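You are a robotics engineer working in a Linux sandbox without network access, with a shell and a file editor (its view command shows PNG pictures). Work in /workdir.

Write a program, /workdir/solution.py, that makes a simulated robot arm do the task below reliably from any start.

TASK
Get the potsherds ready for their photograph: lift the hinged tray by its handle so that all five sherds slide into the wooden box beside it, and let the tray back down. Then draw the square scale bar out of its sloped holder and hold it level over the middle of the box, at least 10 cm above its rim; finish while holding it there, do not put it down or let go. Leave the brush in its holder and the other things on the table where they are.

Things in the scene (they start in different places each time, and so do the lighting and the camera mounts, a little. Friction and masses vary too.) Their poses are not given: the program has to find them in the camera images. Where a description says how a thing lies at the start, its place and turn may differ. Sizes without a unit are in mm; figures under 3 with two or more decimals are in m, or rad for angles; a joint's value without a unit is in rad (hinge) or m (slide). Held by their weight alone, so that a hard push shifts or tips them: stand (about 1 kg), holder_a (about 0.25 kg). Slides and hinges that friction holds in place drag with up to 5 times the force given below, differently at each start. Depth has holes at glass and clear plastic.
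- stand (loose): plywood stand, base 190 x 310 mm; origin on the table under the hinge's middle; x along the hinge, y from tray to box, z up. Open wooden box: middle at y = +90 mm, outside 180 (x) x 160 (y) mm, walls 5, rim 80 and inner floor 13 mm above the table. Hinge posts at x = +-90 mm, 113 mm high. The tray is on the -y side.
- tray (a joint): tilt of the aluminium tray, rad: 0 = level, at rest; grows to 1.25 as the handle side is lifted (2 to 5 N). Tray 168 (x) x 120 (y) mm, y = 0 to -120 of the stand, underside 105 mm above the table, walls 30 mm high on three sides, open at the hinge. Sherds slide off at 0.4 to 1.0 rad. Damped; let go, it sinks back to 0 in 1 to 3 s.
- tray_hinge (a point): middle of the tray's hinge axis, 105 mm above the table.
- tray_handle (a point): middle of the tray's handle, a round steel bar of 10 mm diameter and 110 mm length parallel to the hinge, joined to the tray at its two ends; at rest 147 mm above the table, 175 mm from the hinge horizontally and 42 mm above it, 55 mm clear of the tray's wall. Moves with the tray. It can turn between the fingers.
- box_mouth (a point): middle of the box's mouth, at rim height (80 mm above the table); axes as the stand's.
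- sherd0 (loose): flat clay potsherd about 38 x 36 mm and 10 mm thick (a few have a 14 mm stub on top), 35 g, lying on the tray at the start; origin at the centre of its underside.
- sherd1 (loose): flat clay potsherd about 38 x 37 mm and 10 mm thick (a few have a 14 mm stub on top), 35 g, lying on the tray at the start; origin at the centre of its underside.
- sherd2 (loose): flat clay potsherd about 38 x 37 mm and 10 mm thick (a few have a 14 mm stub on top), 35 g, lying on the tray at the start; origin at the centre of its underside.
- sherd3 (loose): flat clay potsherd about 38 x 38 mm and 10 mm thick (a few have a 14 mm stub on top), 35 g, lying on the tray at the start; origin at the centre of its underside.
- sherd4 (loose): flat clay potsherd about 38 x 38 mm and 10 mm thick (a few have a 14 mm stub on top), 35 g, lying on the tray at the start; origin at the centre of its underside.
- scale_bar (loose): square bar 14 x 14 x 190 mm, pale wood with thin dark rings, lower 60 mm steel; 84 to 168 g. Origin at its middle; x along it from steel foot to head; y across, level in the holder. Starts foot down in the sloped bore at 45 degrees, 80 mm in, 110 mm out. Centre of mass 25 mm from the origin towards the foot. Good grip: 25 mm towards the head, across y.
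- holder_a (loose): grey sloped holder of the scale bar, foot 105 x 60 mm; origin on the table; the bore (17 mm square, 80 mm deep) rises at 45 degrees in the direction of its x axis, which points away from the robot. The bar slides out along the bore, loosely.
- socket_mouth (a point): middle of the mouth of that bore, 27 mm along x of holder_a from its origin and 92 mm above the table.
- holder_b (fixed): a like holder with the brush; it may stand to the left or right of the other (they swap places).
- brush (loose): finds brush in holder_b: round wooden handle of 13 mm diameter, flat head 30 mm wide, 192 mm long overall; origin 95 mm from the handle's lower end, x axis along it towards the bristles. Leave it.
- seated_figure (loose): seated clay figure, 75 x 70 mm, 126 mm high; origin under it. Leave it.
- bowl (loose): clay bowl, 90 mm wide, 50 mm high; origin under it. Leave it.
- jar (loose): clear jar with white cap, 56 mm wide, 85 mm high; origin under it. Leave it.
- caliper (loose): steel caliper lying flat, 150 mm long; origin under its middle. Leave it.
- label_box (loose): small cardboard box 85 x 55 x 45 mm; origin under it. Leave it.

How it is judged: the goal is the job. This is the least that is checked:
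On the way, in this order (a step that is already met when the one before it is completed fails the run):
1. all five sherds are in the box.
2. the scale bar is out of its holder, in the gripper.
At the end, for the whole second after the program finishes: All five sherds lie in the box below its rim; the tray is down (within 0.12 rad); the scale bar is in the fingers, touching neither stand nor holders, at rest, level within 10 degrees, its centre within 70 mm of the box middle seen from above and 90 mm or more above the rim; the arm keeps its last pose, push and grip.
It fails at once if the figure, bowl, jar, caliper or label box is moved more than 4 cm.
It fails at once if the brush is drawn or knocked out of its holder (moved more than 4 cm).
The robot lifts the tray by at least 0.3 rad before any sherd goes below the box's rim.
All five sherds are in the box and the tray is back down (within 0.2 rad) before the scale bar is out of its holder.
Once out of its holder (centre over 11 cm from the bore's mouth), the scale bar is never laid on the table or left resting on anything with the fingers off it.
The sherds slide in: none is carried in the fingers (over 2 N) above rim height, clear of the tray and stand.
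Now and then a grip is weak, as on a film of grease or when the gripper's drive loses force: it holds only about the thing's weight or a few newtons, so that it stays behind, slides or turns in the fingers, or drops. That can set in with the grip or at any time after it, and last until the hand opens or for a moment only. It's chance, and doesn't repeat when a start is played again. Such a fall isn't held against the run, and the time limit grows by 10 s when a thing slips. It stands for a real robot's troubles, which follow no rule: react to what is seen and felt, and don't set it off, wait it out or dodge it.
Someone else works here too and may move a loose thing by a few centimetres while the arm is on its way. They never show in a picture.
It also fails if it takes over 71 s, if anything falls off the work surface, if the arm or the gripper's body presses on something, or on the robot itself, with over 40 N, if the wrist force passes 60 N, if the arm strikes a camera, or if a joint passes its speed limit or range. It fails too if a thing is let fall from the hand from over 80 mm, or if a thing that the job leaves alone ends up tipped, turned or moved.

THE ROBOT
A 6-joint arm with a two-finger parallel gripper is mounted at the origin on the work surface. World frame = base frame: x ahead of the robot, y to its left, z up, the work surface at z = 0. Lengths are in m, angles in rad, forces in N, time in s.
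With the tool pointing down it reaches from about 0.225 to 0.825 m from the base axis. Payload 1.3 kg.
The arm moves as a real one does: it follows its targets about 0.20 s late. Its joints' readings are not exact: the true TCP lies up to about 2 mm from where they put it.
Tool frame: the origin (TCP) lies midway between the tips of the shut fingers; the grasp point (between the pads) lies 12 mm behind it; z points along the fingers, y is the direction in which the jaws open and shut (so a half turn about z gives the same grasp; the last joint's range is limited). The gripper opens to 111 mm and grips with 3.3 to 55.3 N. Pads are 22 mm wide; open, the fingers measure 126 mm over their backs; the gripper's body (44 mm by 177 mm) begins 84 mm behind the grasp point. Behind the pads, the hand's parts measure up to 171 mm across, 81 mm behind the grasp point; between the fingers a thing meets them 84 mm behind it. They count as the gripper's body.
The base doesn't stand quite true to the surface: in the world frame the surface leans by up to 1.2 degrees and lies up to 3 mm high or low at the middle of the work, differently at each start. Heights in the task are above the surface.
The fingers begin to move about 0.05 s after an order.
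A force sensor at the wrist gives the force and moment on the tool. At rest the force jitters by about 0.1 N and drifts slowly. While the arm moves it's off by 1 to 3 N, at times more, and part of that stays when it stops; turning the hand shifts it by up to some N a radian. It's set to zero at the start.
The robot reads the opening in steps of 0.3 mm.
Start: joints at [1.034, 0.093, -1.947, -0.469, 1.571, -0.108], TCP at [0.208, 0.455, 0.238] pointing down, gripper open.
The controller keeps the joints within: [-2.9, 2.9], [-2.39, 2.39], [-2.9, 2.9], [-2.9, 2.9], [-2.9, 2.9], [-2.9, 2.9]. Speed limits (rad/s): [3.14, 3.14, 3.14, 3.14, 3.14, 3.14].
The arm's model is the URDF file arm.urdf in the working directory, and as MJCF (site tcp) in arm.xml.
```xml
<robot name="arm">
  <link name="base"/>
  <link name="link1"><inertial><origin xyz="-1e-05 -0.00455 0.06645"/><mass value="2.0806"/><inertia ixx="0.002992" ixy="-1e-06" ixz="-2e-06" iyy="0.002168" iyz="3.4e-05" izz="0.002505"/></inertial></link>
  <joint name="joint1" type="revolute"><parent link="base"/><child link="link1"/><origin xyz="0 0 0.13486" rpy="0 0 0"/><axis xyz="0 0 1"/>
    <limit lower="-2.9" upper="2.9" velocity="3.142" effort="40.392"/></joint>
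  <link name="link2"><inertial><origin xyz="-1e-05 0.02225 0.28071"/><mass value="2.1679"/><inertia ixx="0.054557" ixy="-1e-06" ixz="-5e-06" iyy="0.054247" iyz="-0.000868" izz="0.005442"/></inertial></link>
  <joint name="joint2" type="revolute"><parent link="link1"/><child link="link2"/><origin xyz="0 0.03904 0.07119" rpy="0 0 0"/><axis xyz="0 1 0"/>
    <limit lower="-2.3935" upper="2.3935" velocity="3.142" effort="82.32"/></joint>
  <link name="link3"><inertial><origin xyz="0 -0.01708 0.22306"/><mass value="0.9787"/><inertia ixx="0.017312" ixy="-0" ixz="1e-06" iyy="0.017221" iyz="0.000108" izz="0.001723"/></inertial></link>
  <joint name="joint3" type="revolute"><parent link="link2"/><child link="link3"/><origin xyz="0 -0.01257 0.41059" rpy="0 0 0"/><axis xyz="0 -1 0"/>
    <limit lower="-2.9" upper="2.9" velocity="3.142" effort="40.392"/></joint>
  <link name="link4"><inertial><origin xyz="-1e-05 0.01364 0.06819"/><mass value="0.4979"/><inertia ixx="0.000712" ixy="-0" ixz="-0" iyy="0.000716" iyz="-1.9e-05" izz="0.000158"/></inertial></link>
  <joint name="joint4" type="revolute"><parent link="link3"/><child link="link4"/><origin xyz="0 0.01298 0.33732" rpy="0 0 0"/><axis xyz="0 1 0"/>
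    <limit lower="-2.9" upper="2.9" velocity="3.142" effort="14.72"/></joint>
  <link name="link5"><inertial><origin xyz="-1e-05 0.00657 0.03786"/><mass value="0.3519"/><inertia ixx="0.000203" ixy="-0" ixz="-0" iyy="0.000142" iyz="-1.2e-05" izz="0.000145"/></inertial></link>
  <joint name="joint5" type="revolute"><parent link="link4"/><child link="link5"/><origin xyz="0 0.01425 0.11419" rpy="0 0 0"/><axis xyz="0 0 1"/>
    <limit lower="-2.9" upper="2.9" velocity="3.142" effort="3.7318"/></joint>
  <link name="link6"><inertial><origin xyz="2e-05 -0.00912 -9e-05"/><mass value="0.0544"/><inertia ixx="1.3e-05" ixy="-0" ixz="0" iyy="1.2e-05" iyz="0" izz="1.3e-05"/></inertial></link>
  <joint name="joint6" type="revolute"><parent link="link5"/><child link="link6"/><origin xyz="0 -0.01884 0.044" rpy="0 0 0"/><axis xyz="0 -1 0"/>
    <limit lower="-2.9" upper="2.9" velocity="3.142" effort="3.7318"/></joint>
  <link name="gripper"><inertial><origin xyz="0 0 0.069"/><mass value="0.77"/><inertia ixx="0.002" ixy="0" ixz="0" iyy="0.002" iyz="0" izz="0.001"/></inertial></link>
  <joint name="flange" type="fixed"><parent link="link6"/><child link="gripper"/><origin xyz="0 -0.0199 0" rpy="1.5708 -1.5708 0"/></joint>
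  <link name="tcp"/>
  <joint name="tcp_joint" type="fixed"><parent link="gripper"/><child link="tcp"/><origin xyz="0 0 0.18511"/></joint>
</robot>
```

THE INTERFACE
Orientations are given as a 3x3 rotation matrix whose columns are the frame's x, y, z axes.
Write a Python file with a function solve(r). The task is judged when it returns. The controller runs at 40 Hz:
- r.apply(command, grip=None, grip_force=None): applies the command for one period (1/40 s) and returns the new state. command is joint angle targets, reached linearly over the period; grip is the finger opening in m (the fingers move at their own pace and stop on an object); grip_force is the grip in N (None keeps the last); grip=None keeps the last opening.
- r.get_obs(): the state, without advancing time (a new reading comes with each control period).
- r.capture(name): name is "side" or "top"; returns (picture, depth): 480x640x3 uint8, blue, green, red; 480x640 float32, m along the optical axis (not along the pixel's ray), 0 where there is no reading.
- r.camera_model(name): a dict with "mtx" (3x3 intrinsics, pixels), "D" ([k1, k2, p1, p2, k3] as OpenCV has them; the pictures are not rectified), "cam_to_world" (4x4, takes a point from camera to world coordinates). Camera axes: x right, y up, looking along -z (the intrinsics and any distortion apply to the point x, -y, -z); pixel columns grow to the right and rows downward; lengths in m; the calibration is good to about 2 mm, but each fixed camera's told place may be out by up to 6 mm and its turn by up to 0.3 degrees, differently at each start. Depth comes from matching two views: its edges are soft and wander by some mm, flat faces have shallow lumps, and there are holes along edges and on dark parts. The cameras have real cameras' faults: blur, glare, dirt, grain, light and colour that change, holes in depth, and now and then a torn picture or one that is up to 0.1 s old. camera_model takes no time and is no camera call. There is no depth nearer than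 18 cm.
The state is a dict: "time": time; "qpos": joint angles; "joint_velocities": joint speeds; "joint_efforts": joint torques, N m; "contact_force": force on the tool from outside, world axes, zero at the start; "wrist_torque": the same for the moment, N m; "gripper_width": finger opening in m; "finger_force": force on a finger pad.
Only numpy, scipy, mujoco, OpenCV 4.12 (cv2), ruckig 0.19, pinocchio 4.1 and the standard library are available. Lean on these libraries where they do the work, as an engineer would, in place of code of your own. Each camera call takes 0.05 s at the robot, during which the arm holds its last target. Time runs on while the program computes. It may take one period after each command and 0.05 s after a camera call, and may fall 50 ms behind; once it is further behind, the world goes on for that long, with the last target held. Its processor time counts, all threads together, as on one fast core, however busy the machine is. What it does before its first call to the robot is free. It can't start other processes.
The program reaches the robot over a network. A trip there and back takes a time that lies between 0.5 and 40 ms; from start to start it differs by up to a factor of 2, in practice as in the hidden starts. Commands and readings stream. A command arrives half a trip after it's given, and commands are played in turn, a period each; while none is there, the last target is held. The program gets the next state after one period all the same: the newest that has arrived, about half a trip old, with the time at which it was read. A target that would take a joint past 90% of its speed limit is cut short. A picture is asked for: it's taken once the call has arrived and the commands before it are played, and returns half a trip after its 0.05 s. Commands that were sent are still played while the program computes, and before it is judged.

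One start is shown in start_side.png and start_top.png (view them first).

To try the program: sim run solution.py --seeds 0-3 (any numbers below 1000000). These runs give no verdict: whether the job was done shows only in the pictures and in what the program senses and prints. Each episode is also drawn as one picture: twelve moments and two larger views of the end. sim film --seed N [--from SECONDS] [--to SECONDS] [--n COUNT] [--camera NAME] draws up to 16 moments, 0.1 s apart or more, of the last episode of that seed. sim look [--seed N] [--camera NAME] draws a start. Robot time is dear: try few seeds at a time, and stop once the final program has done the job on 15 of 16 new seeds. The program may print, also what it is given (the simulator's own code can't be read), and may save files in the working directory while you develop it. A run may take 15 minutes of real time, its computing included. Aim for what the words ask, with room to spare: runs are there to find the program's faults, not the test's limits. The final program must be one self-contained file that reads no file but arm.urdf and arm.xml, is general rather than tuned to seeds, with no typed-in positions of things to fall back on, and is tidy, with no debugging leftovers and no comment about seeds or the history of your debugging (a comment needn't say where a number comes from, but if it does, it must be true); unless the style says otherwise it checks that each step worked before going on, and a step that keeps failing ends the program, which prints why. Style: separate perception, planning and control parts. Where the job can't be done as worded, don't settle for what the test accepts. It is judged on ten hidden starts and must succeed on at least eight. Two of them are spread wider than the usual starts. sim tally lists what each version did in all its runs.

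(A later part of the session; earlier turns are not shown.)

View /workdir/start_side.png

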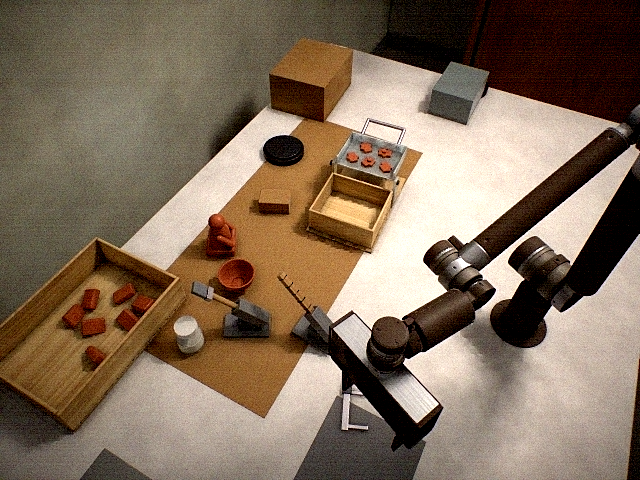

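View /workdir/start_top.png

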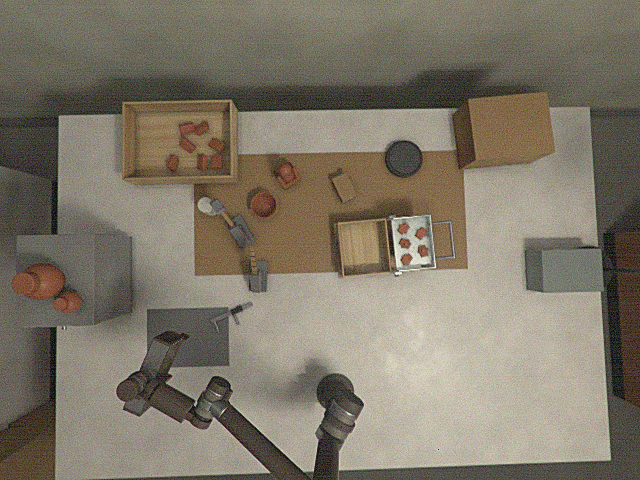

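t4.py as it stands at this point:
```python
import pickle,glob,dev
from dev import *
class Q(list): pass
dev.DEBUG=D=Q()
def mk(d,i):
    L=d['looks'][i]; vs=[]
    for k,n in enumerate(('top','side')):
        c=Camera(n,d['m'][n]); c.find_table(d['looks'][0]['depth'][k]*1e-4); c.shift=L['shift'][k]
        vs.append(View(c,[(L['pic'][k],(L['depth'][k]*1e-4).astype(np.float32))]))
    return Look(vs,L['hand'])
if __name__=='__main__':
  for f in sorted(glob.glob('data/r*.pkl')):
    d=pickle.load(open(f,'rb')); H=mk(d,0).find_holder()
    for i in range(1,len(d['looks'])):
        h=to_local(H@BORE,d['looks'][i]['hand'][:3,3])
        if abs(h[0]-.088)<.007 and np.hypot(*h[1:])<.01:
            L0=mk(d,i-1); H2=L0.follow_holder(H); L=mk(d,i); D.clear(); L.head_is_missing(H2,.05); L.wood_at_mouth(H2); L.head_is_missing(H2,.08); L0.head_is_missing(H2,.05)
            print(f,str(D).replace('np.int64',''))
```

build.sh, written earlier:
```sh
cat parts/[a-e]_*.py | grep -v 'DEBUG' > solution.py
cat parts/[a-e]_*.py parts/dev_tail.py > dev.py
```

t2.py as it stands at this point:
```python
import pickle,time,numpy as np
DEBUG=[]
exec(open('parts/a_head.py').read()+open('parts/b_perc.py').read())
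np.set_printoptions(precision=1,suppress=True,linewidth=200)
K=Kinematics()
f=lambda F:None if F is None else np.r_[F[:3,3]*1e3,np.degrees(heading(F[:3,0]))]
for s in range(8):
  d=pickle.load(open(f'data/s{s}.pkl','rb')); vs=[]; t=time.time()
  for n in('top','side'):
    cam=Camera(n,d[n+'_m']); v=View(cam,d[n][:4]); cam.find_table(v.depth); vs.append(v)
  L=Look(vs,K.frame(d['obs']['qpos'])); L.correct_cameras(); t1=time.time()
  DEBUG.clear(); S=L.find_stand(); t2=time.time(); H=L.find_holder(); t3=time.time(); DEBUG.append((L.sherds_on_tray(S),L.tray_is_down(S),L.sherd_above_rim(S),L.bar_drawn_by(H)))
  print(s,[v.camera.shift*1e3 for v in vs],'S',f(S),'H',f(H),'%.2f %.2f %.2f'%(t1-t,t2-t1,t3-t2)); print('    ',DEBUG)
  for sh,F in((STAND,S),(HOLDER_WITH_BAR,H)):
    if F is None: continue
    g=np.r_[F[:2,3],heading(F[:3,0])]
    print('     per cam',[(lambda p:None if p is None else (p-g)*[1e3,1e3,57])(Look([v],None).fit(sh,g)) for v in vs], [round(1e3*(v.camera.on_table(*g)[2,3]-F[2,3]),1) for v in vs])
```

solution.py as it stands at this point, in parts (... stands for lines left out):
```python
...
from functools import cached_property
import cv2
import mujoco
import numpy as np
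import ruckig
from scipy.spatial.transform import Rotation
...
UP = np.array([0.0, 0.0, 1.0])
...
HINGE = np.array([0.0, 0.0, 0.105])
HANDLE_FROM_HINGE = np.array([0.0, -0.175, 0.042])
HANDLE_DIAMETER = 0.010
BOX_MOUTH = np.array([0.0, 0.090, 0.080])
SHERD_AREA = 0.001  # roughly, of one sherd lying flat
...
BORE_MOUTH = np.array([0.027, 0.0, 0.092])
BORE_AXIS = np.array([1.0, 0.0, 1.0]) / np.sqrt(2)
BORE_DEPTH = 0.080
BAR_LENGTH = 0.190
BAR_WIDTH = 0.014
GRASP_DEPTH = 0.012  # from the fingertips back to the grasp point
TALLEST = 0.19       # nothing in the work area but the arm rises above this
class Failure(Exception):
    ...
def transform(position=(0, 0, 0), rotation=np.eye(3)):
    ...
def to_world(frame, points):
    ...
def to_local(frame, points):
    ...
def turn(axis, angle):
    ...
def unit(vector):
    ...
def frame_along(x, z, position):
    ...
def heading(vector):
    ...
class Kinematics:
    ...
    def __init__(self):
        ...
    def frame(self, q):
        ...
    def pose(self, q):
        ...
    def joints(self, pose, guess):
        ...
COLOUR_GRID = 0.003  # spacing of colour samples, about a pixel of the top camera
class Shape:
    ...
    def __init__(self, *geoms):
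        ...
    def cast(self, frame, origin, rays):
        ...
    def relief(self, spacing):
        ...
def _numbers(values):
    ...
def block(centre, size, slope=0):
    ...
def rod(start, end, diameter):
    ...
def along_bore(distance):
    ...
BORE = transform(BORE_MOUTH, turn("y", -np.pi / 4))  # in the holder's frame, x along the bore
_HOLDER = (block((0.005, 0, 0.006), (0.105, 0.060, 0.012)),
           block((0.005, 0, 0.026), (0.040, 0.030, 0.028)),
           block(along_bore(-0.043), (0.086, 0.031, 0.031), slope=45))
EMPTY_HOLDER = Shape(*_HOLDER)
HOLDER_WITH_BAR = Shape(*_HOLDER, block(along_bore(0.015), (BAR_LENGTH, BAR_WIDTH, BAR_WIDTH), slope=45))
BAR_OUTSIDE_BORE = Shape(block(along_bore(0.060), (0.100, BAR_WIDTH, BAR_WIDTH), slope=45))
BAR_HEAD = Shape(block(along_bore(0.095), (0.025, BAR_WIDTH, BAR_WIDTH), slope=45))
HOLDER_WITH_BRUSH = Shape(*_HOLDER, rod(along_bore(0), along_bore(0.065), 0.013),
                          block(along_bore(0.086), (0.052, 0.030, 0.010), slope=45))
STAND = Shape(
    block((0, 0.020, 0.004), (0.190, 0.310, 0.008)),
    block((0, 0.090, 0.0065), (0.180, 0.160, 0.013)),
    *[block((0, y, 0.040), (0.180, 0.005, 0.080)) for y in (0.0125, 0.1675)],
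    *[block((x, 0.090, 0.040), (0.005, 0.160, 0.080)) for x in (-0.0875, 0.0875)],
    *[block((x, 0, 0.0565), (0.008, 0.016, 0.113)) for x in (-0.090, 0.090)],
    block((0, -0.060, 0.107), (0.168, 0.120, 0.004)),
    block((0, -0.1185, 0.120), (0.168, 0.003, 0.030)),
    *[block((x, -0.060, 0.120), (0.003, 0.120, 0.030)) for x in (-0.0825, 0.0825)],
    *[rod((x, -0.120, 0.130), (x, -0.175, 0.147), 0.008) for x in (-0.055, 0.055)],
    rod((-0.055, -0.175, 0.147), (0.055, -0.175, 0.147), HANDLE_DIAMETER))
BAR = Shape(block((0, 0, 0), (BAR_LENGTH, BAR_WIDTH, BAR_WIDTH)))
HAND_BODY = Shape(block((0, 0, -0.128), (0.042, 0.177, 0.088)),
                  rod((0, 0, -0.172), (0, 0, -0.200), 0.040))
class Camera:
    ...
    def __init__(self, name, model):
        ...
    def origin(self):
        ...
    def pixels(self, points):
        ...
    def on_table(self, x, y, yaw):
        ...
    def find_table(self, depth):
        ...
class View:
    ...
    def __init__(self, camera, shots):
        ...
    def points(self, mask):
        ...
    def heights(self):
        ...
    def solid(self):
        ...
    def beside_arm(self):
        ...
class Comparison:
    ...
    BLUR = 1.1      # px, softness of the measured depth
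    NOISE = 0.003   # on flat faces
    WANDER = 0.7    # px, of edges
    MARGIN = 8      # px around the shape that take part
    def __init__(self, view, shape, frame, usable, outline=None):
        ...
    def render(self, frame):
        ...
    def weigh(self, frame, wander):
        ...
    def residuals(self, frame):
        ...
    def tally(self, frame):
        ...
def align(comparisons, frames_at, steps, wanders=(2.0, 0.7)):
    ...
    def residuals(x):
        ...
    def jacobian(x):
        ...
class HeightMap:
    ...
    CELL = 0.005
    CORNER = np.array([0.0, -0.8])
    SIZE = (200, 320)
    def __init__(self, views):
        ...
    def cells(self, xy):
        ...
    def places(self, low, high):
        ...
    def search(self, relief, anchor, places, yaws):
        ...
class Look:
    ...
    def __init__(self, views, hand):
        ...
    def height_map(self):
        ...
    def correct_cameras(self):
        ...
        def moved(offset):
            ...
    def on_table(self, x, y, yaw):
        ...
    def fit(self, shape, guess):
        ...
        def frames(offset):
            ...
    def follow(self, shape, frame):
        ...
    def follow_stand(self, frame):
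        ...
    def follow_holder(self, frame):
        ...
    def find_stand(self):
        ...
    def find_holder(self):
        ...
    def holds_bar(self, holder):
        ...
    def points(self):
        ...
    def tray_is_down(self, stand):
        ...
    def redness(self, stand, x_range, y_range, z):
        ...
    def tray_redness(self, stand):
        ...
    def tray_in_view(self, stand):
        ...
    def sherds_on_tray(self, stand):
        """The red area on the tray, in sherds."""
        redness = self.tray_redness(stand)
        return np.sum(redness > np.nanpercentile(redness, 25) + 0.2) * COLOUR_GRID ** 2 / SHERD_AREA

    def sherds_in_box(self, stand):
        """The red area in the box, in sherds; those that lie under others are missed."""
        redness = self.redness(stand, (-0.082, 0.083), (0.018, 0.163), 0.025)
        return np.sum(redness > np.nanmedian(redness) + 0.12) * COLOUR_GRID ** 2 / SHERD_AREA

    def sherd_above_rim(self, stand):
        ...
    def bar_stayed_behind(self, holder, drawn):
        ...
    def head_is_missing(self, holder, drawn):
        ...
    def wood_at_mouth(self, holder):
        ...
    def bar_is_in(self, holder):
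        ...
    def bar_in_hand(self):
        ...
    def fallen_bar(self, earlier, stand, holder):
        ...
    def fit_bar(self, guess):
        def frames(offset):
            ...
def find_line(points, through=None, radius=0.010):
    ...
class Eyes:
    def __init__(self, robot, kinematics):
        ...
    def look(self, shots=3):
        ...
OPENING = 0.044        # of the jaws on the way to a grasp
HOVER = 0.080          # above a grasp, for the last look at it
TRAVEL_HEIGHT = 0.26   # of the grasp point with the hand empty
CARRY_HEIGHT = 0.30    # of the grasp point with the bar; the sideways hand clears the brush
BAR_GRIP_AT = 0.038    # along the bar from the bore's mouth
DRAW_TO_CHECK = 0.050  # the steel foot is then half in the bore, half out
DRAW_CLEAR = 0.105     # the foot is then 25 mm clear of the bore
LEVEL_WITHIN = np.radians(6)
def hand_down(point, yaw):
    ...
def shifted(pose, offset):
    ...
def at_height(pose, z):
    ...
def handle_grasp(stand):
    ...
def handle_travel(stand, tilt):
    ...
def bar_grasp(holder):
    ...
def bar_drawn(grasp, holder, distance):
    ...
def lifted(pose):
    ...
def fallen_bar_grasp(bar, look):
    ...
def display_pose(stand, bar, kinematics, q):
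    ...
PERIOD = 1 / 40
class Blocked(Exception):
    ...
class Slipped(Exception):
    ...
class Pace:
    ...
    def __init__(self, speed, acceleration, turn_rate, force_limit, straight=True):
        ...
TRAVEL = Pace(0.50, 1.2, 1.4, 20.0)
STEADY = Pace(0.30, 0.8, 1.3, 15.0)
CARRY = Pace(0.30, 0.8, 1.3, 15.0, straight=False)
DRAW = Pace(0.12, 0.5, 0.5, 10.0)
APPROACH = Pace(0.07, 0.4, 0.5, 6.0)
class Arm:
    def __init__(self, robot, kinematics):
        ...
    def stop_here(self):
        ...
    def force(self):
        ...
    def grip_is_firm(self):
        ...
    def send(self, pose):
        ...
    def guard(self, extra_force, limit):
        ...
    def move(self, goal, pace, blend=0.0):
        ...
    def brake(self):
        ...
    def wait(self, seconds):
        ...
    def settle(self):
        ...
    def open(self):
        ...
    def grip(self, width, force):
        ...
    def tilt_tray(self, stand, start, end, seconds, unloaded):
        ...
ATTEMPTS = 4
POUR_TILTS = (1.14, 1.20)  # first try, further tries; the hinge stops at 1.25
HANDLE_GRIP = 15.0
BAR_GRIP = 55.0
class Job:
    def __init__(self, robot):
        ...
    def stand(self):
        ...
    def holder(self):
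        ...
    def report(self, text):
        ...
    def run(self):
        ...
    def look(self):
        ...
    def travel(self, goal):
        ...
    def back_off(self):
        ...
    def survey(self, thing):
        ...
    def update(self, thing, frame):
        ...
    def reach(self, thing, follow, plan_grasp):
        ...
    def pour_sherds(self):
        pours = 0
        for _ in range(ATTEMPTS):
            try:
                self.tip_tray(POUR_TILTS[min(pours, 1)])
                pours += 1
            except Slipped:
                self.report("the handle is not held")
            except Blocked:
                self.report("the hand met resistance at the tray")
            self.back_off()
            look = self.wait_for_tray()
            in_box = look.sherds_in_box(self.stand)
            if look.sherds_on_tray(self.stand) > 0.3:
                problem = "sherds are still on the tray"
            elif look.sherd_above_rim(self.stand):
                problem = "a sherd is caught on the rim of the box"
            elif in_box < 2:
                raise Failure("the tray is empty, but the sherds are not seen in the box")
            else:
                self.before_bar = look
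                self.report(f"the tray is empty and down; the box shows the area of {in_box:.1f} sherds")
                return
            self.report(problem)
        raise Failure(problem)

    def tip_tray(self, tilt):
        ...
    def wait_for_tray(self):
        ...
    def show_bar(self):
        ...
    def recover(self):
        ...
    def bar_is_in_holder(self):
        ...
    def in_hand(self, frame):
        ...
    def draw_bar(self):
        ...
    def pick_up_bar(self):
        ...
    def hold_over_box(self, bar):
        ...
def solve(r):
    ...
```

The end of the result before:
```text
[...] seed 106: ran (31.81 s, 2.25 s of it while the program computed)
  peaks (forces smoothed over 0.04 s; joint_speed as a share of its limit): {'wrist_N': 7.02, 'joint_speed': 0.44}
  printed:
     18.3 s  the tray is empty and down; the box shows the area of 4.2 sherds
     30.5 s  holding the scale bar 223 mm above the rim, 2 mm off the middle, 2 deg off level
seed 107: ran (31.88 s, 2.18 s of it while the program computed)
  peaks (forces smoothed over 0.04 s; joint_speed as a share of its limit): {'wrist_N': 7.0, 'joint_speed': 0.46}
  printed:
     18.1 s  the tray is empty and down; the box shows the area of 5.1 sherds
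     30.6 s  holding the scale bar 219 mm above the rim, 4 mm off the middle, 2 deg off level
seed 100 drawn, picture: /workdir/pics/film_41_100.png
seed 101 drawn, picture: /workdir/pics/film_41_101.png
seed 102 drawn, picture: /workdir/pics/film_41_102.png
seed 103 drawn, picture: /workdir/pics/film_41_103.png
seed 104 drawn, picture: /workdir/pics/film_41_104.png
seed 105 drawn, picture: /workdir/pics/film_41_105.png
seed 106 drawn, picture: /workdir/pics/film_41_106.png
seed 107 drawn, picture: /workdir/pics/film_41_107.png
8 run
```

```bash
cd /workdir; sim run solution.py --seeds 108-115 | grep -v printed; sim film --seed 102 --from 1 --to 18 --n 2 --camera top; ls -t pics | head -3
```

```text
seed 108: ran (31.92 s, 2.3 s of it while the program computed)
  peaks (forces smoothed over 0.04 s; joint_speed as a share of its limit): {'wrist_N': 7.46, 'joint_speed': 0.46}
     18.4 s  the tray is empty and down; the box shows the area of 3.3 sherds
     30.6 s  holding the scale bar 222 mm above the rim, 3 mm off the middle, 0 deg off level
seed 109: ran (32.43 s, 2.39 s of it while the program computed)
  peaks (forces smoothed over 0.04 s; joint_speed as a share of its limit): {'wrist_N': 7.27, 'joint_speed': 0.46}
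     18.2 s  the tray is empty and down; the box shows the area of 4.5 sherds
     31.1 s  holding the scale bar 218 mm above the rim, 1 mm off the middle, 0 deg off level
seed 110: ran (33.77 s, 2.31 s of it while the program computed)
  peaks (forces smoothed over 0.04 s; joint_speed as a share of its limit): {'wrist_N': 7.75, 'joint_speed': 0.48}
     18.8 s  the tray is empty and down; the box shows the area of 2.5 sherds
     32.5 s  holding the scale bar 220 mm above the rim, 3 mm off the middle, 2 deg off level
seed 111: ran (32.42 s, 2.28 s of it while the program computed)
  peaks (forces smoothed over 0.04 s; joint_speed as a share of its limit): {'wrist_N': 7.04, 'joint_speed': 0.46}
     18.3 s  the tray is empty and down; the box shows the area of 3.6 sherds
     31.1 s  holding the scale bar 220 mm above the rim, 1 mm off the middle, 0 deg off level
seed 112: ran (31.92 s, 2.29 s of it while the program computed)
  peaks (forces smoothed over 0.04 s; joint_speed as a share of its limit): {'wrist_N': 6.93, 'joint_speed': 0.46}
     17.9 s  the tray is empty and down; the box shows the area of 4.0 sherds
     30.6 s  holding the scale bar 220 mm above the rim, 1 mm off the middle, 2 deg off level
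seed 113: ran (33.16 s, 2.27 s of it while the program computed)
  peaks (forces smoothed over 0.04 s; joint_speed as a share of its limit): {'wrist_N': 6.95, 'joint_speed': 0.49}
     18.9 s  the tray is empty and down; the box shows the area of 4.9 sherds
     31.9 s  holding the scale bar 218 mm above the rim, 2 mm off the middle, 3 deg off level
seed 114: ran (32.21 s, 2.22 s of it while the program computed)
  peaks (forces smoothed over 0.04 s; joint_speed as a share of its limit): {'wrist_N': 7.23, 'joint_speed': 0.47}
     18.1 s  the tray is empty and down; the box shows the area of 5.1 sherds
     30.9 s  holding the scale bar 222 mm above the rim, 2 mm off the middle, 2 deg off level
seed 115: ran (31.08 s, 2.27 s of it while the program computed)
  peaks (forces smoothed over 0.04 s; joint_speed as a share of its limit): {'wrist_N': 7.5, 'joint_speed': 0.45}
     17.8 s  the tray is empty and down; the box shows the area of 2.3 sherds
     29.8 s  holding the scale bar 220 mm above the rim, 2 mm off the middle, 1 deg off level
seed 108 drawn, picture: /workdir/pics/film_49_108.png
seed 109 drawn, picture: /workdir/pics/film_49_109.png
seed 110 drawn, picture: /workdir/pics/film_49_110.png
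seed 111 drawn, picture: /workdir/pics/film_49_111.png
seed 112 drawn, picture: /workdir/pics/film_49_112.png
seed 113 drawn, picture: /workdir/pics/film_49_113.png
seed 114 drawn, picture: /workdir/pics/film_49_114.png
seed 115 drawn, picture: /workdir/pics/film_49_115.png
8 run
picture: /workdir/pics/part_0_102.png
part_0_102.png
film_49_115.png
film_49_114.png
```

```bash
cd /workdir; for s in $(seq 100 115); do sim film --seed $s --from 17.5 --to 17.6 --n 1 --camera top; done; python -c "
import cv2,glob
for f in sorted(glob.glob('pics/part*'))[:3]: print(f,cv2.imread(f).shape)"
```

```text
picture: /workdir/pics/part_1_100.png
picture: /workdir/pics/part_2_101.png
picture: /workdir/pics/part_3_102.png
picture: /workdir/pics/part_4_103.png
picture: /workdir/pics/part_5_104.png
picture: /workdir/pics/part_6_105.png
picture: /workdir/pics/part_7_106.png
picture: /workdir/pics/part_8_107.png
picture: /workdir/pics/part_9_108.png
picture: /workdir/pics/part_10_109.png
picture: /workdir/pics/part_11_110.png
picture: /workdir/pics/part_12_111.png
picture: /workdir/pics/part_13_112.png
picture: /workdir/pics/part_14_113.png
picture: /workdir/pics/part_15_114.png
picture: /workdir/pics/part_16_115.png
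pics/part_0_102.png (450, 1200, 3)
pics/part_10_109.png (450, 1200, 3)
pics/part_11_110.png (450, 1200, 3)
```

```bash
cd /workdir; python -c "
import cv2,glob,numpy as np
ims=[]
for i in range(16):
    im=cv2.imread(f'pics/part_{i+1}_{100+i}.png')[150:290,280:440]; im=cv2.resize(im,None,fx=3,fy=3,interpolation=cv2.INTER_CUBIC); cv2.putText(im,str(100+i),(5,25),0,.8,(0,255,255),2); ims.append(im)
cv2.imwrite('t.png',np.vstack([np.hstack(ims[i:i+4]) for i in range(0,16,4)]))"
```

View /workdir/t.png

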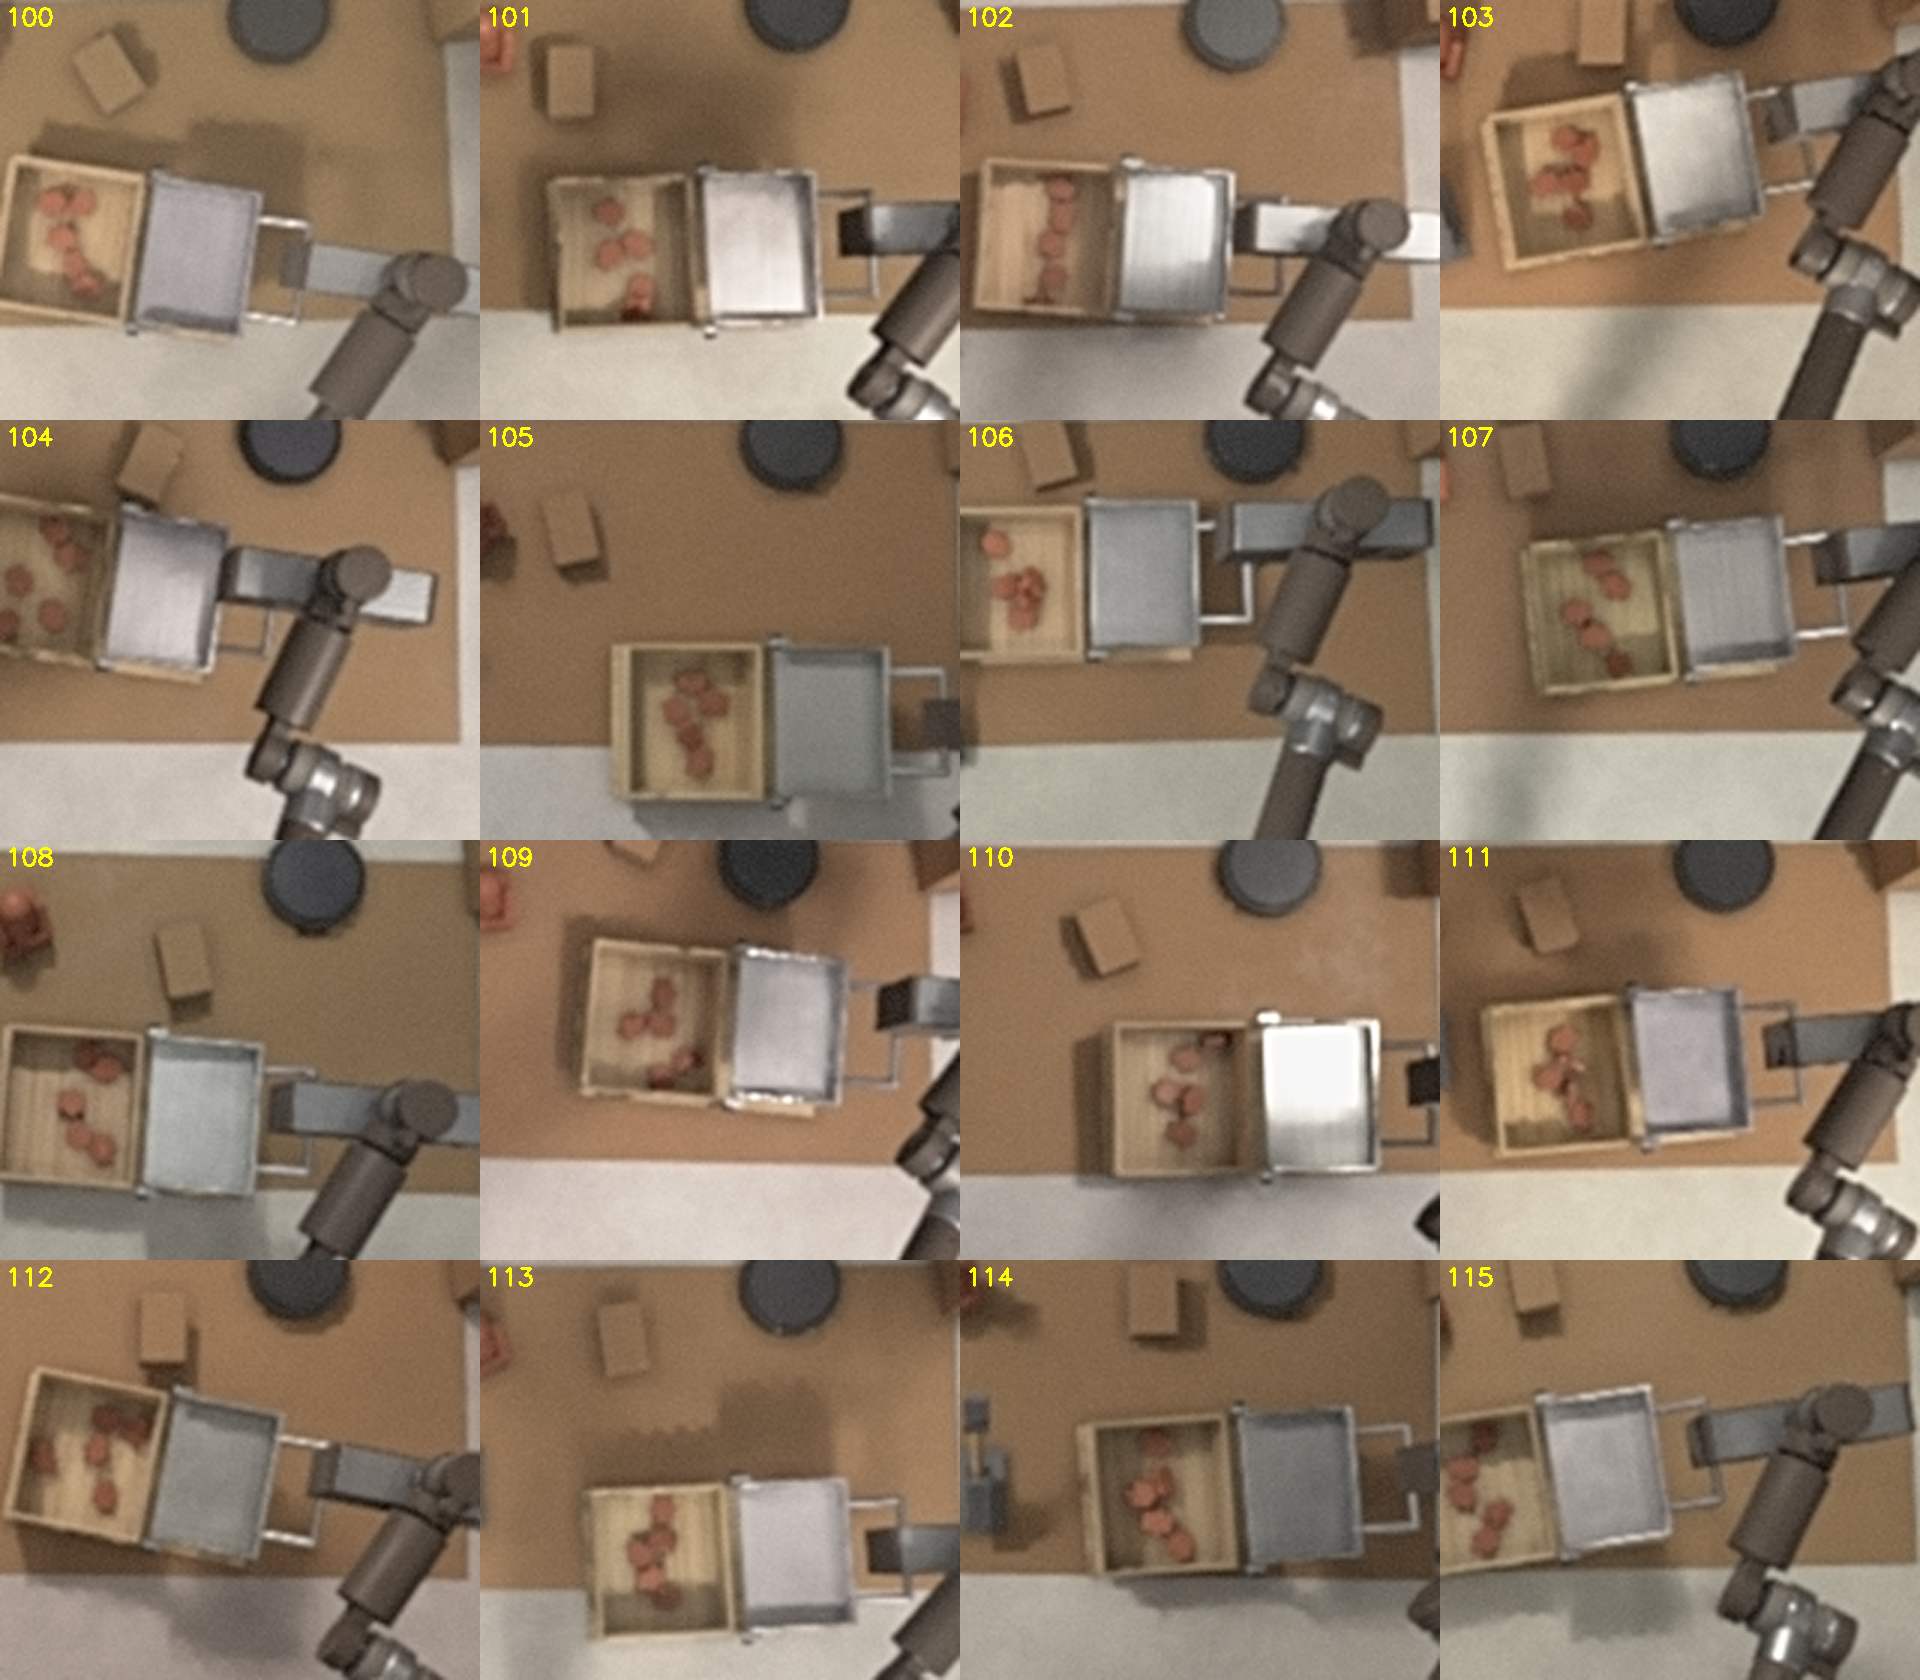

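```bash
cd /workdir; sim run dev.py --seeds 110,115 | grep "red\|tag\|seed"; cat > t5.py <<'E'
from t4 import *
ims=[]
for f in sorted(glob.glob('data/r*.pkl')):
    d=pickle.load(open(f,'rb')); L0=mk(d,0); S=L0.find_stand(); r0=L0.tray_redness(S); e0=L0.redness(S,(-0.082, 0.083), (0.018, 0.163), 0.025)
    i=max(i for i,l in enumerate(d['looks']) if l['hand'][1,3]<-.15 and l['hand'][2,3]>.2 and l['t']>15); L=mk(d,i); S=L.follow_stand(S)
    r=L.redness(S,(-0.082, 0.083), (0.018, 0.163), 0.025); t=L.tray_redness(S)
    def area(r):
        m,p=np.nanpercentile(r,(50,95)); return round(p-m,2),round(np.sum(r>m+max(.05,.45*(p-m)))*9e-3,1)
    print(f,'box',*area(r),'empty box',*area(e0),'| tray before %.2f after %.2f'%(np.nanpercentile(r0,90)-np.nanpercentile(r0,25),np.nanpercentile(t,98)-np.nanpercentile(t,25)))
E
python t5.py
```

```text
seed 110: ran (33.64 s, 2.26 s of it while the program computed)
          . ('boxred', ([14. , 16.2, 17.8, 27.7, 36.8]), (2.268))
          . ('red', ([0. , 0.3, 2.6, 3.4, 4.4]))
    tag 0.4322
seed 115: ran (31.07 s, 2.25 s of it while the program computed)
          . ('boxred', ([ 5.3,  8.9, 12. , 20.4, 37.1]), (2.3219999999999996))
          . ('red', ([1. , 2.3, 3.7, 5. , 8.4]))
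    tag 0.4516
seed 110 drawn, picture: /workdir/pics/film_51_110.png
seed 115 drawn, picture: /workdir/pics/film_51_115.png
data/r0.4262.pkl box 0.25 4.8 empty box 0.03 0.0 | tray before 0.46 after 0.01
data/r0.4322.pkl box 0.15 3.4 empty box 0.02 0.0 | tray before 0.24 after 0.04
data/r0.4381.pkl box 0.25 4.1 empty box 0.05 1.7 | tray before 0.31 after 0.01
data/r0.4403.pkl box 0.22 4.9 empty box 0.04 0.3 | tray before 0.42 after 0.02
data/r0.4406.pkl box 0.28 4.7 empty box 0.04 0.5 | tray before 0.48 after 0.01
data/r0.4440.pkl box 0.27 3.7 empty box 0.03 0.2 | tray before 0.39 after 0.02
data/r0.4441.pkl box 0.28 4.7 empty box 0.02 0.1 | tray before 0.40 after 0.02
data/r0.4481.pkl box 0.32 4.4 empty box 0.05 1.1 | tray before 0.45 after 0.07
data/r0.4515.pkl box 0.28 4.5 empty box 0.03 0.0 | tray before 0.45 after 0.01
data/r0.4516.pkl box 0.18 3.4 empty box 0.06 2.1 | tray before 0.29 after 0.07
data/r0.4559.pkl box 0.29 4.4 empty box 0.05 0.9 | tray before 0.37 after 0.06
data/r0.4571.pkl box 0.29 4.2 empty box 0.06 1.7 | tray before 0.40 after 0.04
data/r0.4583.pkl box 0.3 4.2 empty box 0.03 0.4 | tray before 0.44 after 0.02
data/r0.4590.pkl box 0.23 4.8 empty box 0.03 0.0 | tray before 0.38 after 0.01
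data/r0.4603.pkl box 0.29 4.5 empty box 0.04 0.8 | tray before 0.40 after 0.01
data/r0.4606.pkl box 0.26 4.3 empty box 0.03 0.1 | tray before 0.40 after 0.02
data/r0.4621.pkl box 0.3 3.8 empty box 0.03 0.0 | tray before 0.46 after 0.02
data/r0.4686.pkl box 0.33 4.3 empty box 0.1 4.9 | tray before 0.42 after 0.05
data/r0.4735.pkl box 0.31 4.5 empty box 0.02 0.1 | tray before 0.48 after 0.01
data/r0.4819.pkl box 0.25 4.3 empty box 0.04 0.6 | tray before 0.44 after 0.02
data/r0.4902.pkl box 0.22 4.0 empty box 0.06 2.0 | tray before 0.40 after 0.06
data/r0.4953.pkl box 0.34 4.4 empty box 0.03 0.1 | tray before 0.47 after 0.02
data/r0.4962.pkl box 0.32 4.9 empty box 0.06 2.2 | tray before 0.48 after 0.07
```

```bash
cd /workdir; python - <<'E'
def sub(s,a,b):
    assert s.count(a)==1,(s.count(a),a); return s.replace(a,b)
s=open('parts/b_perc.py').read()
s=sub(s,"np.nanpercentile(redness, 25) + 0.2)","np.nanpercentile(redness, 25) + 0.15)")
s=sub(s,"        return np.sum(redness > np.nanmedian(redness) + 0.12) * COLOUR_GRID ** 2 / SHERD_AREA","""        wood, clay = np.nanpercentile(redness, (50, 95))
        return np.sum(redness > wood + max(0.07, 0.4 * (clay - wood))) * COLOUR_GRID ** 2 / SHERD_AREA""")
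s=sub(s,"in sherds; those that lie under others are missed.","in sherds. Overlap, shadow and glare make it read low.")
open('parts/b_perc.py','w').write(s)
s=open('parts/e_job.py').read()
s=sub(s,"in_box < 2:","in_box < 1:")
open('parts/e_job.py','w').write(s)
E
sh build.sh; grep -c DEBUG solution.py; sim run solution.py --seeds 200-207 | grep -v "printed\|drawn";  sim run solution.py --seeds 208-215 | grep -v "printed\|drawn"
```

```text
0
seed 200: ran (33.24 s, 2.26 s of it while the program computed)
  peaks (forces smoothed over 0.04 s; joint_speed as a share of its limit): {'wrist_N': 7.66, 'joint_speed': 0.5}
     18.9 s  the tray is empty and down; the box shows the area of 4.6 sherds
     31.9 s  holding the scale bar 218 mm above the rim, 4 mm off the middle, 2 deg off level
seed 201: ran (38.28 s, 2.67 s of it while the program computed)
  peaks (forces smoothed over 0.04 s; joint_speed as a share of its limit): {'wrist_N': 7.21, 'joint_speed': 0.5}
     18.8 s  the tray is empty and down; the box shows the area of 4.5 sherds
     25.5 s  the scale bar is not held
     37.0 s  holding the scale bar 222 mm above the rim, 4 mm off the middle, 0 deg off level
seed 202: ran (32.36 s, 2.17 s of it while the program computed)
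  peaks (forces smoothed over 0.04 s; joint_speed as a share of its limit): {'wrist_N': 7.3, 'joint_speed': 0.47}
     18.7 s  the tray is empty and down; the box shows the area of 4.7 sherds
     31.1 s  holding the scale bar 222 mm above the rim, 1 mm off the middle, 2 deg off level
seed 203: ran (38.04 s, 2.79 s of it while the program computed)
  peaks (forces smoothed over 0.04 s; joint_speed as a share of its limit): {'wrist_N': 7.39, 'joint_speed': 0.52}
     18.2 s  the tray is empty and down; the box shows the area of 5.0 sherds
     25.1 s  the scale bar is not held
     36.7 s  holding the scale bar 224 mm above the rim, 1 mm off the middle, 0 deg off level
seed 204: ran (31.97 s, 2.27 s of it while the program computed)
  peaks (forces smoothed over 0.04 s; joint_speed as a share of its limit): {'wrist_N': 7.23, 'joint_speed': 0.44}
     18.5 s  the tray is empty and down; the box shows the area of 4.9 sherds
     30.7 s  holding the scale bar 216 mm above the rim, 3 mm off the middle, 1 deg off level
seed 205: ran (32.41 s, 2.27 s of it while the program computed)
  peaks (forces smoothed over 0.04 s; joint_speed as a share of its limit): {'wrist_N': 6.48, 'joint_speed': 0.48}
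     18.7 s  the tray is empty and down; the box shows the area of 4.5 sherds
     31.1 s  holding the scale bar 219 mm above the rim, 1 mm off the middle, 6 deg off level
seed 206: ran (33.72 s, 2.17 s of it while the program computed)
  peaks (forces smoothed over 0.04 s; joint_speed as a share of its limit): {'wrist_N': 7.56, 'joint_speed': 0.52}
     18.4 s  the tray is empty and down; the box shows the area of 4.7 sherds
     32.4 s  holding the scale bar 222 mm above the rim, 4 mm off the middle, 1 deg off level
seed 207: ran (31.55 s, 2.23 s of it while the program computed)
  peaks (forces smoothed over 0.04 s; joint_speed as a share of its limit): {'wrist_N': 6.63, 'joint_speed': 0.45}
     18.3 s  the tray is empty and down; the box shows the area of 3.6 sherds
     30.2 s  holding the scale bar 219 mm above the rim, 1 mm off the middle, 0 deg off level
8 run
seed 208: ran (32.05 s, 2.11 s of it while the program computed)
  peaks (forces smoothed over 0.04 s; joint_speed as a share of its limit): {'wrist_N': 7.39, 'joint_speed': 0.48}
     18.7 s  the tray is empty and down; the box shows the area of 4.8 sherds
     30.8 s  holding the scale bar 219 mm above the rim, 1 mm off the middle, 2 deg off level
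seed 209: ran (32.64 s, 2.27 s of it while the program computed)
  peaks (forces smoothed over 0.04 s; joint_speed as a share of its limit): {'wrist_N': 8.02, 'joint_speed': 0.46}
     18.2 s  the tray is empty and down; the box shows the area of 4.8 sherds
     31.3 s  holding the scale bar 219 mm above the rim, 4 mm off the middle, 3 deg off level
seed 210: ran (31.47 s, 2.23 s of it while the program computed)
  peaks (forces smoothed over 0.04 s; joint_speed as a share of its limit): {'wrist_N': 6.99, 'joint_speed': 0.48}
     18.1 s  the tray is empty and down; the box shows the area of 4.6 sherds
     30.2 s  holding the scale bar 220 mm above the rim, 4 mm off the middle, 1 deg off level
seed 211: ran (32.51 s, 2.23 s of it while the program computed)
  peaks (forces smoothed over 0.04 s; joint_speed as a share of its limit): {'wrist_N': 7.1, 'joint_speed': 0.49}
     18.8 s  the tray is empty and down; the box shows the area of 4.6 sherds
     31.2 s  holding the scale bar 220 mm above the rim, 3 mm off the middle, 0 deg off level
seed 212: ran (32.52 s, 2.16 s of it while the program computed)
  peaks (forces smoothed over 0.04 s; joint_speed as a share of its limit): {'wrist_N': 6.9, 'joint_speed': 0.45}
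     18.6 s  the tray is empty and down; the box shows the area of 4.7 sherds
     31.2 s  holding the scale bar 220 mm above the rim, 3 mm off the middle, 2 deg off level
seed 213: ran (31.99 s, 2.3 s of it while the program computed)
  peaks (forces smoothed over 0.04 s; joint_speed as a share of its limit): {'wrist_N': 7.35, 'joint_speed': 0.52}
     18.6 s  the tray is empty and down; the box shows the area of 4.8 sherds
     30.7 s  holding the scale bar 224 mm above the rim, 1 mm off the middle, 0 deg off level
seed 214: ran (32.81 s, 2.56 s of it while the program computed)
  peaks (forces smoothed over 0.04 s; joint_speed as a share of its limit): {'wrist_N': 6.97, 'joint_speed': 0.45}
     19.5 s  the tray is empty and down; the box shows the area of 3.9 sherds
     31.5 s  holding the scale bar 222 mm above the rim, 4 mm off the middle, 2 deg off level
seed 215: ran (31.4 s, 2.17 s of it while the program computed)
  peaks (forces smoothed over 0.04 s; joint_speed as a share of its limit): {'wrist_N': 7.47, 'joint_speed': 0.46}
     17.9 s  the tray is empty and down; the box shows the area of 4.7 sherds
     30.1 s  holding the scale bar 221 mm above the rim, 6 mm off the middle, 1 deg off level
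8 run
```

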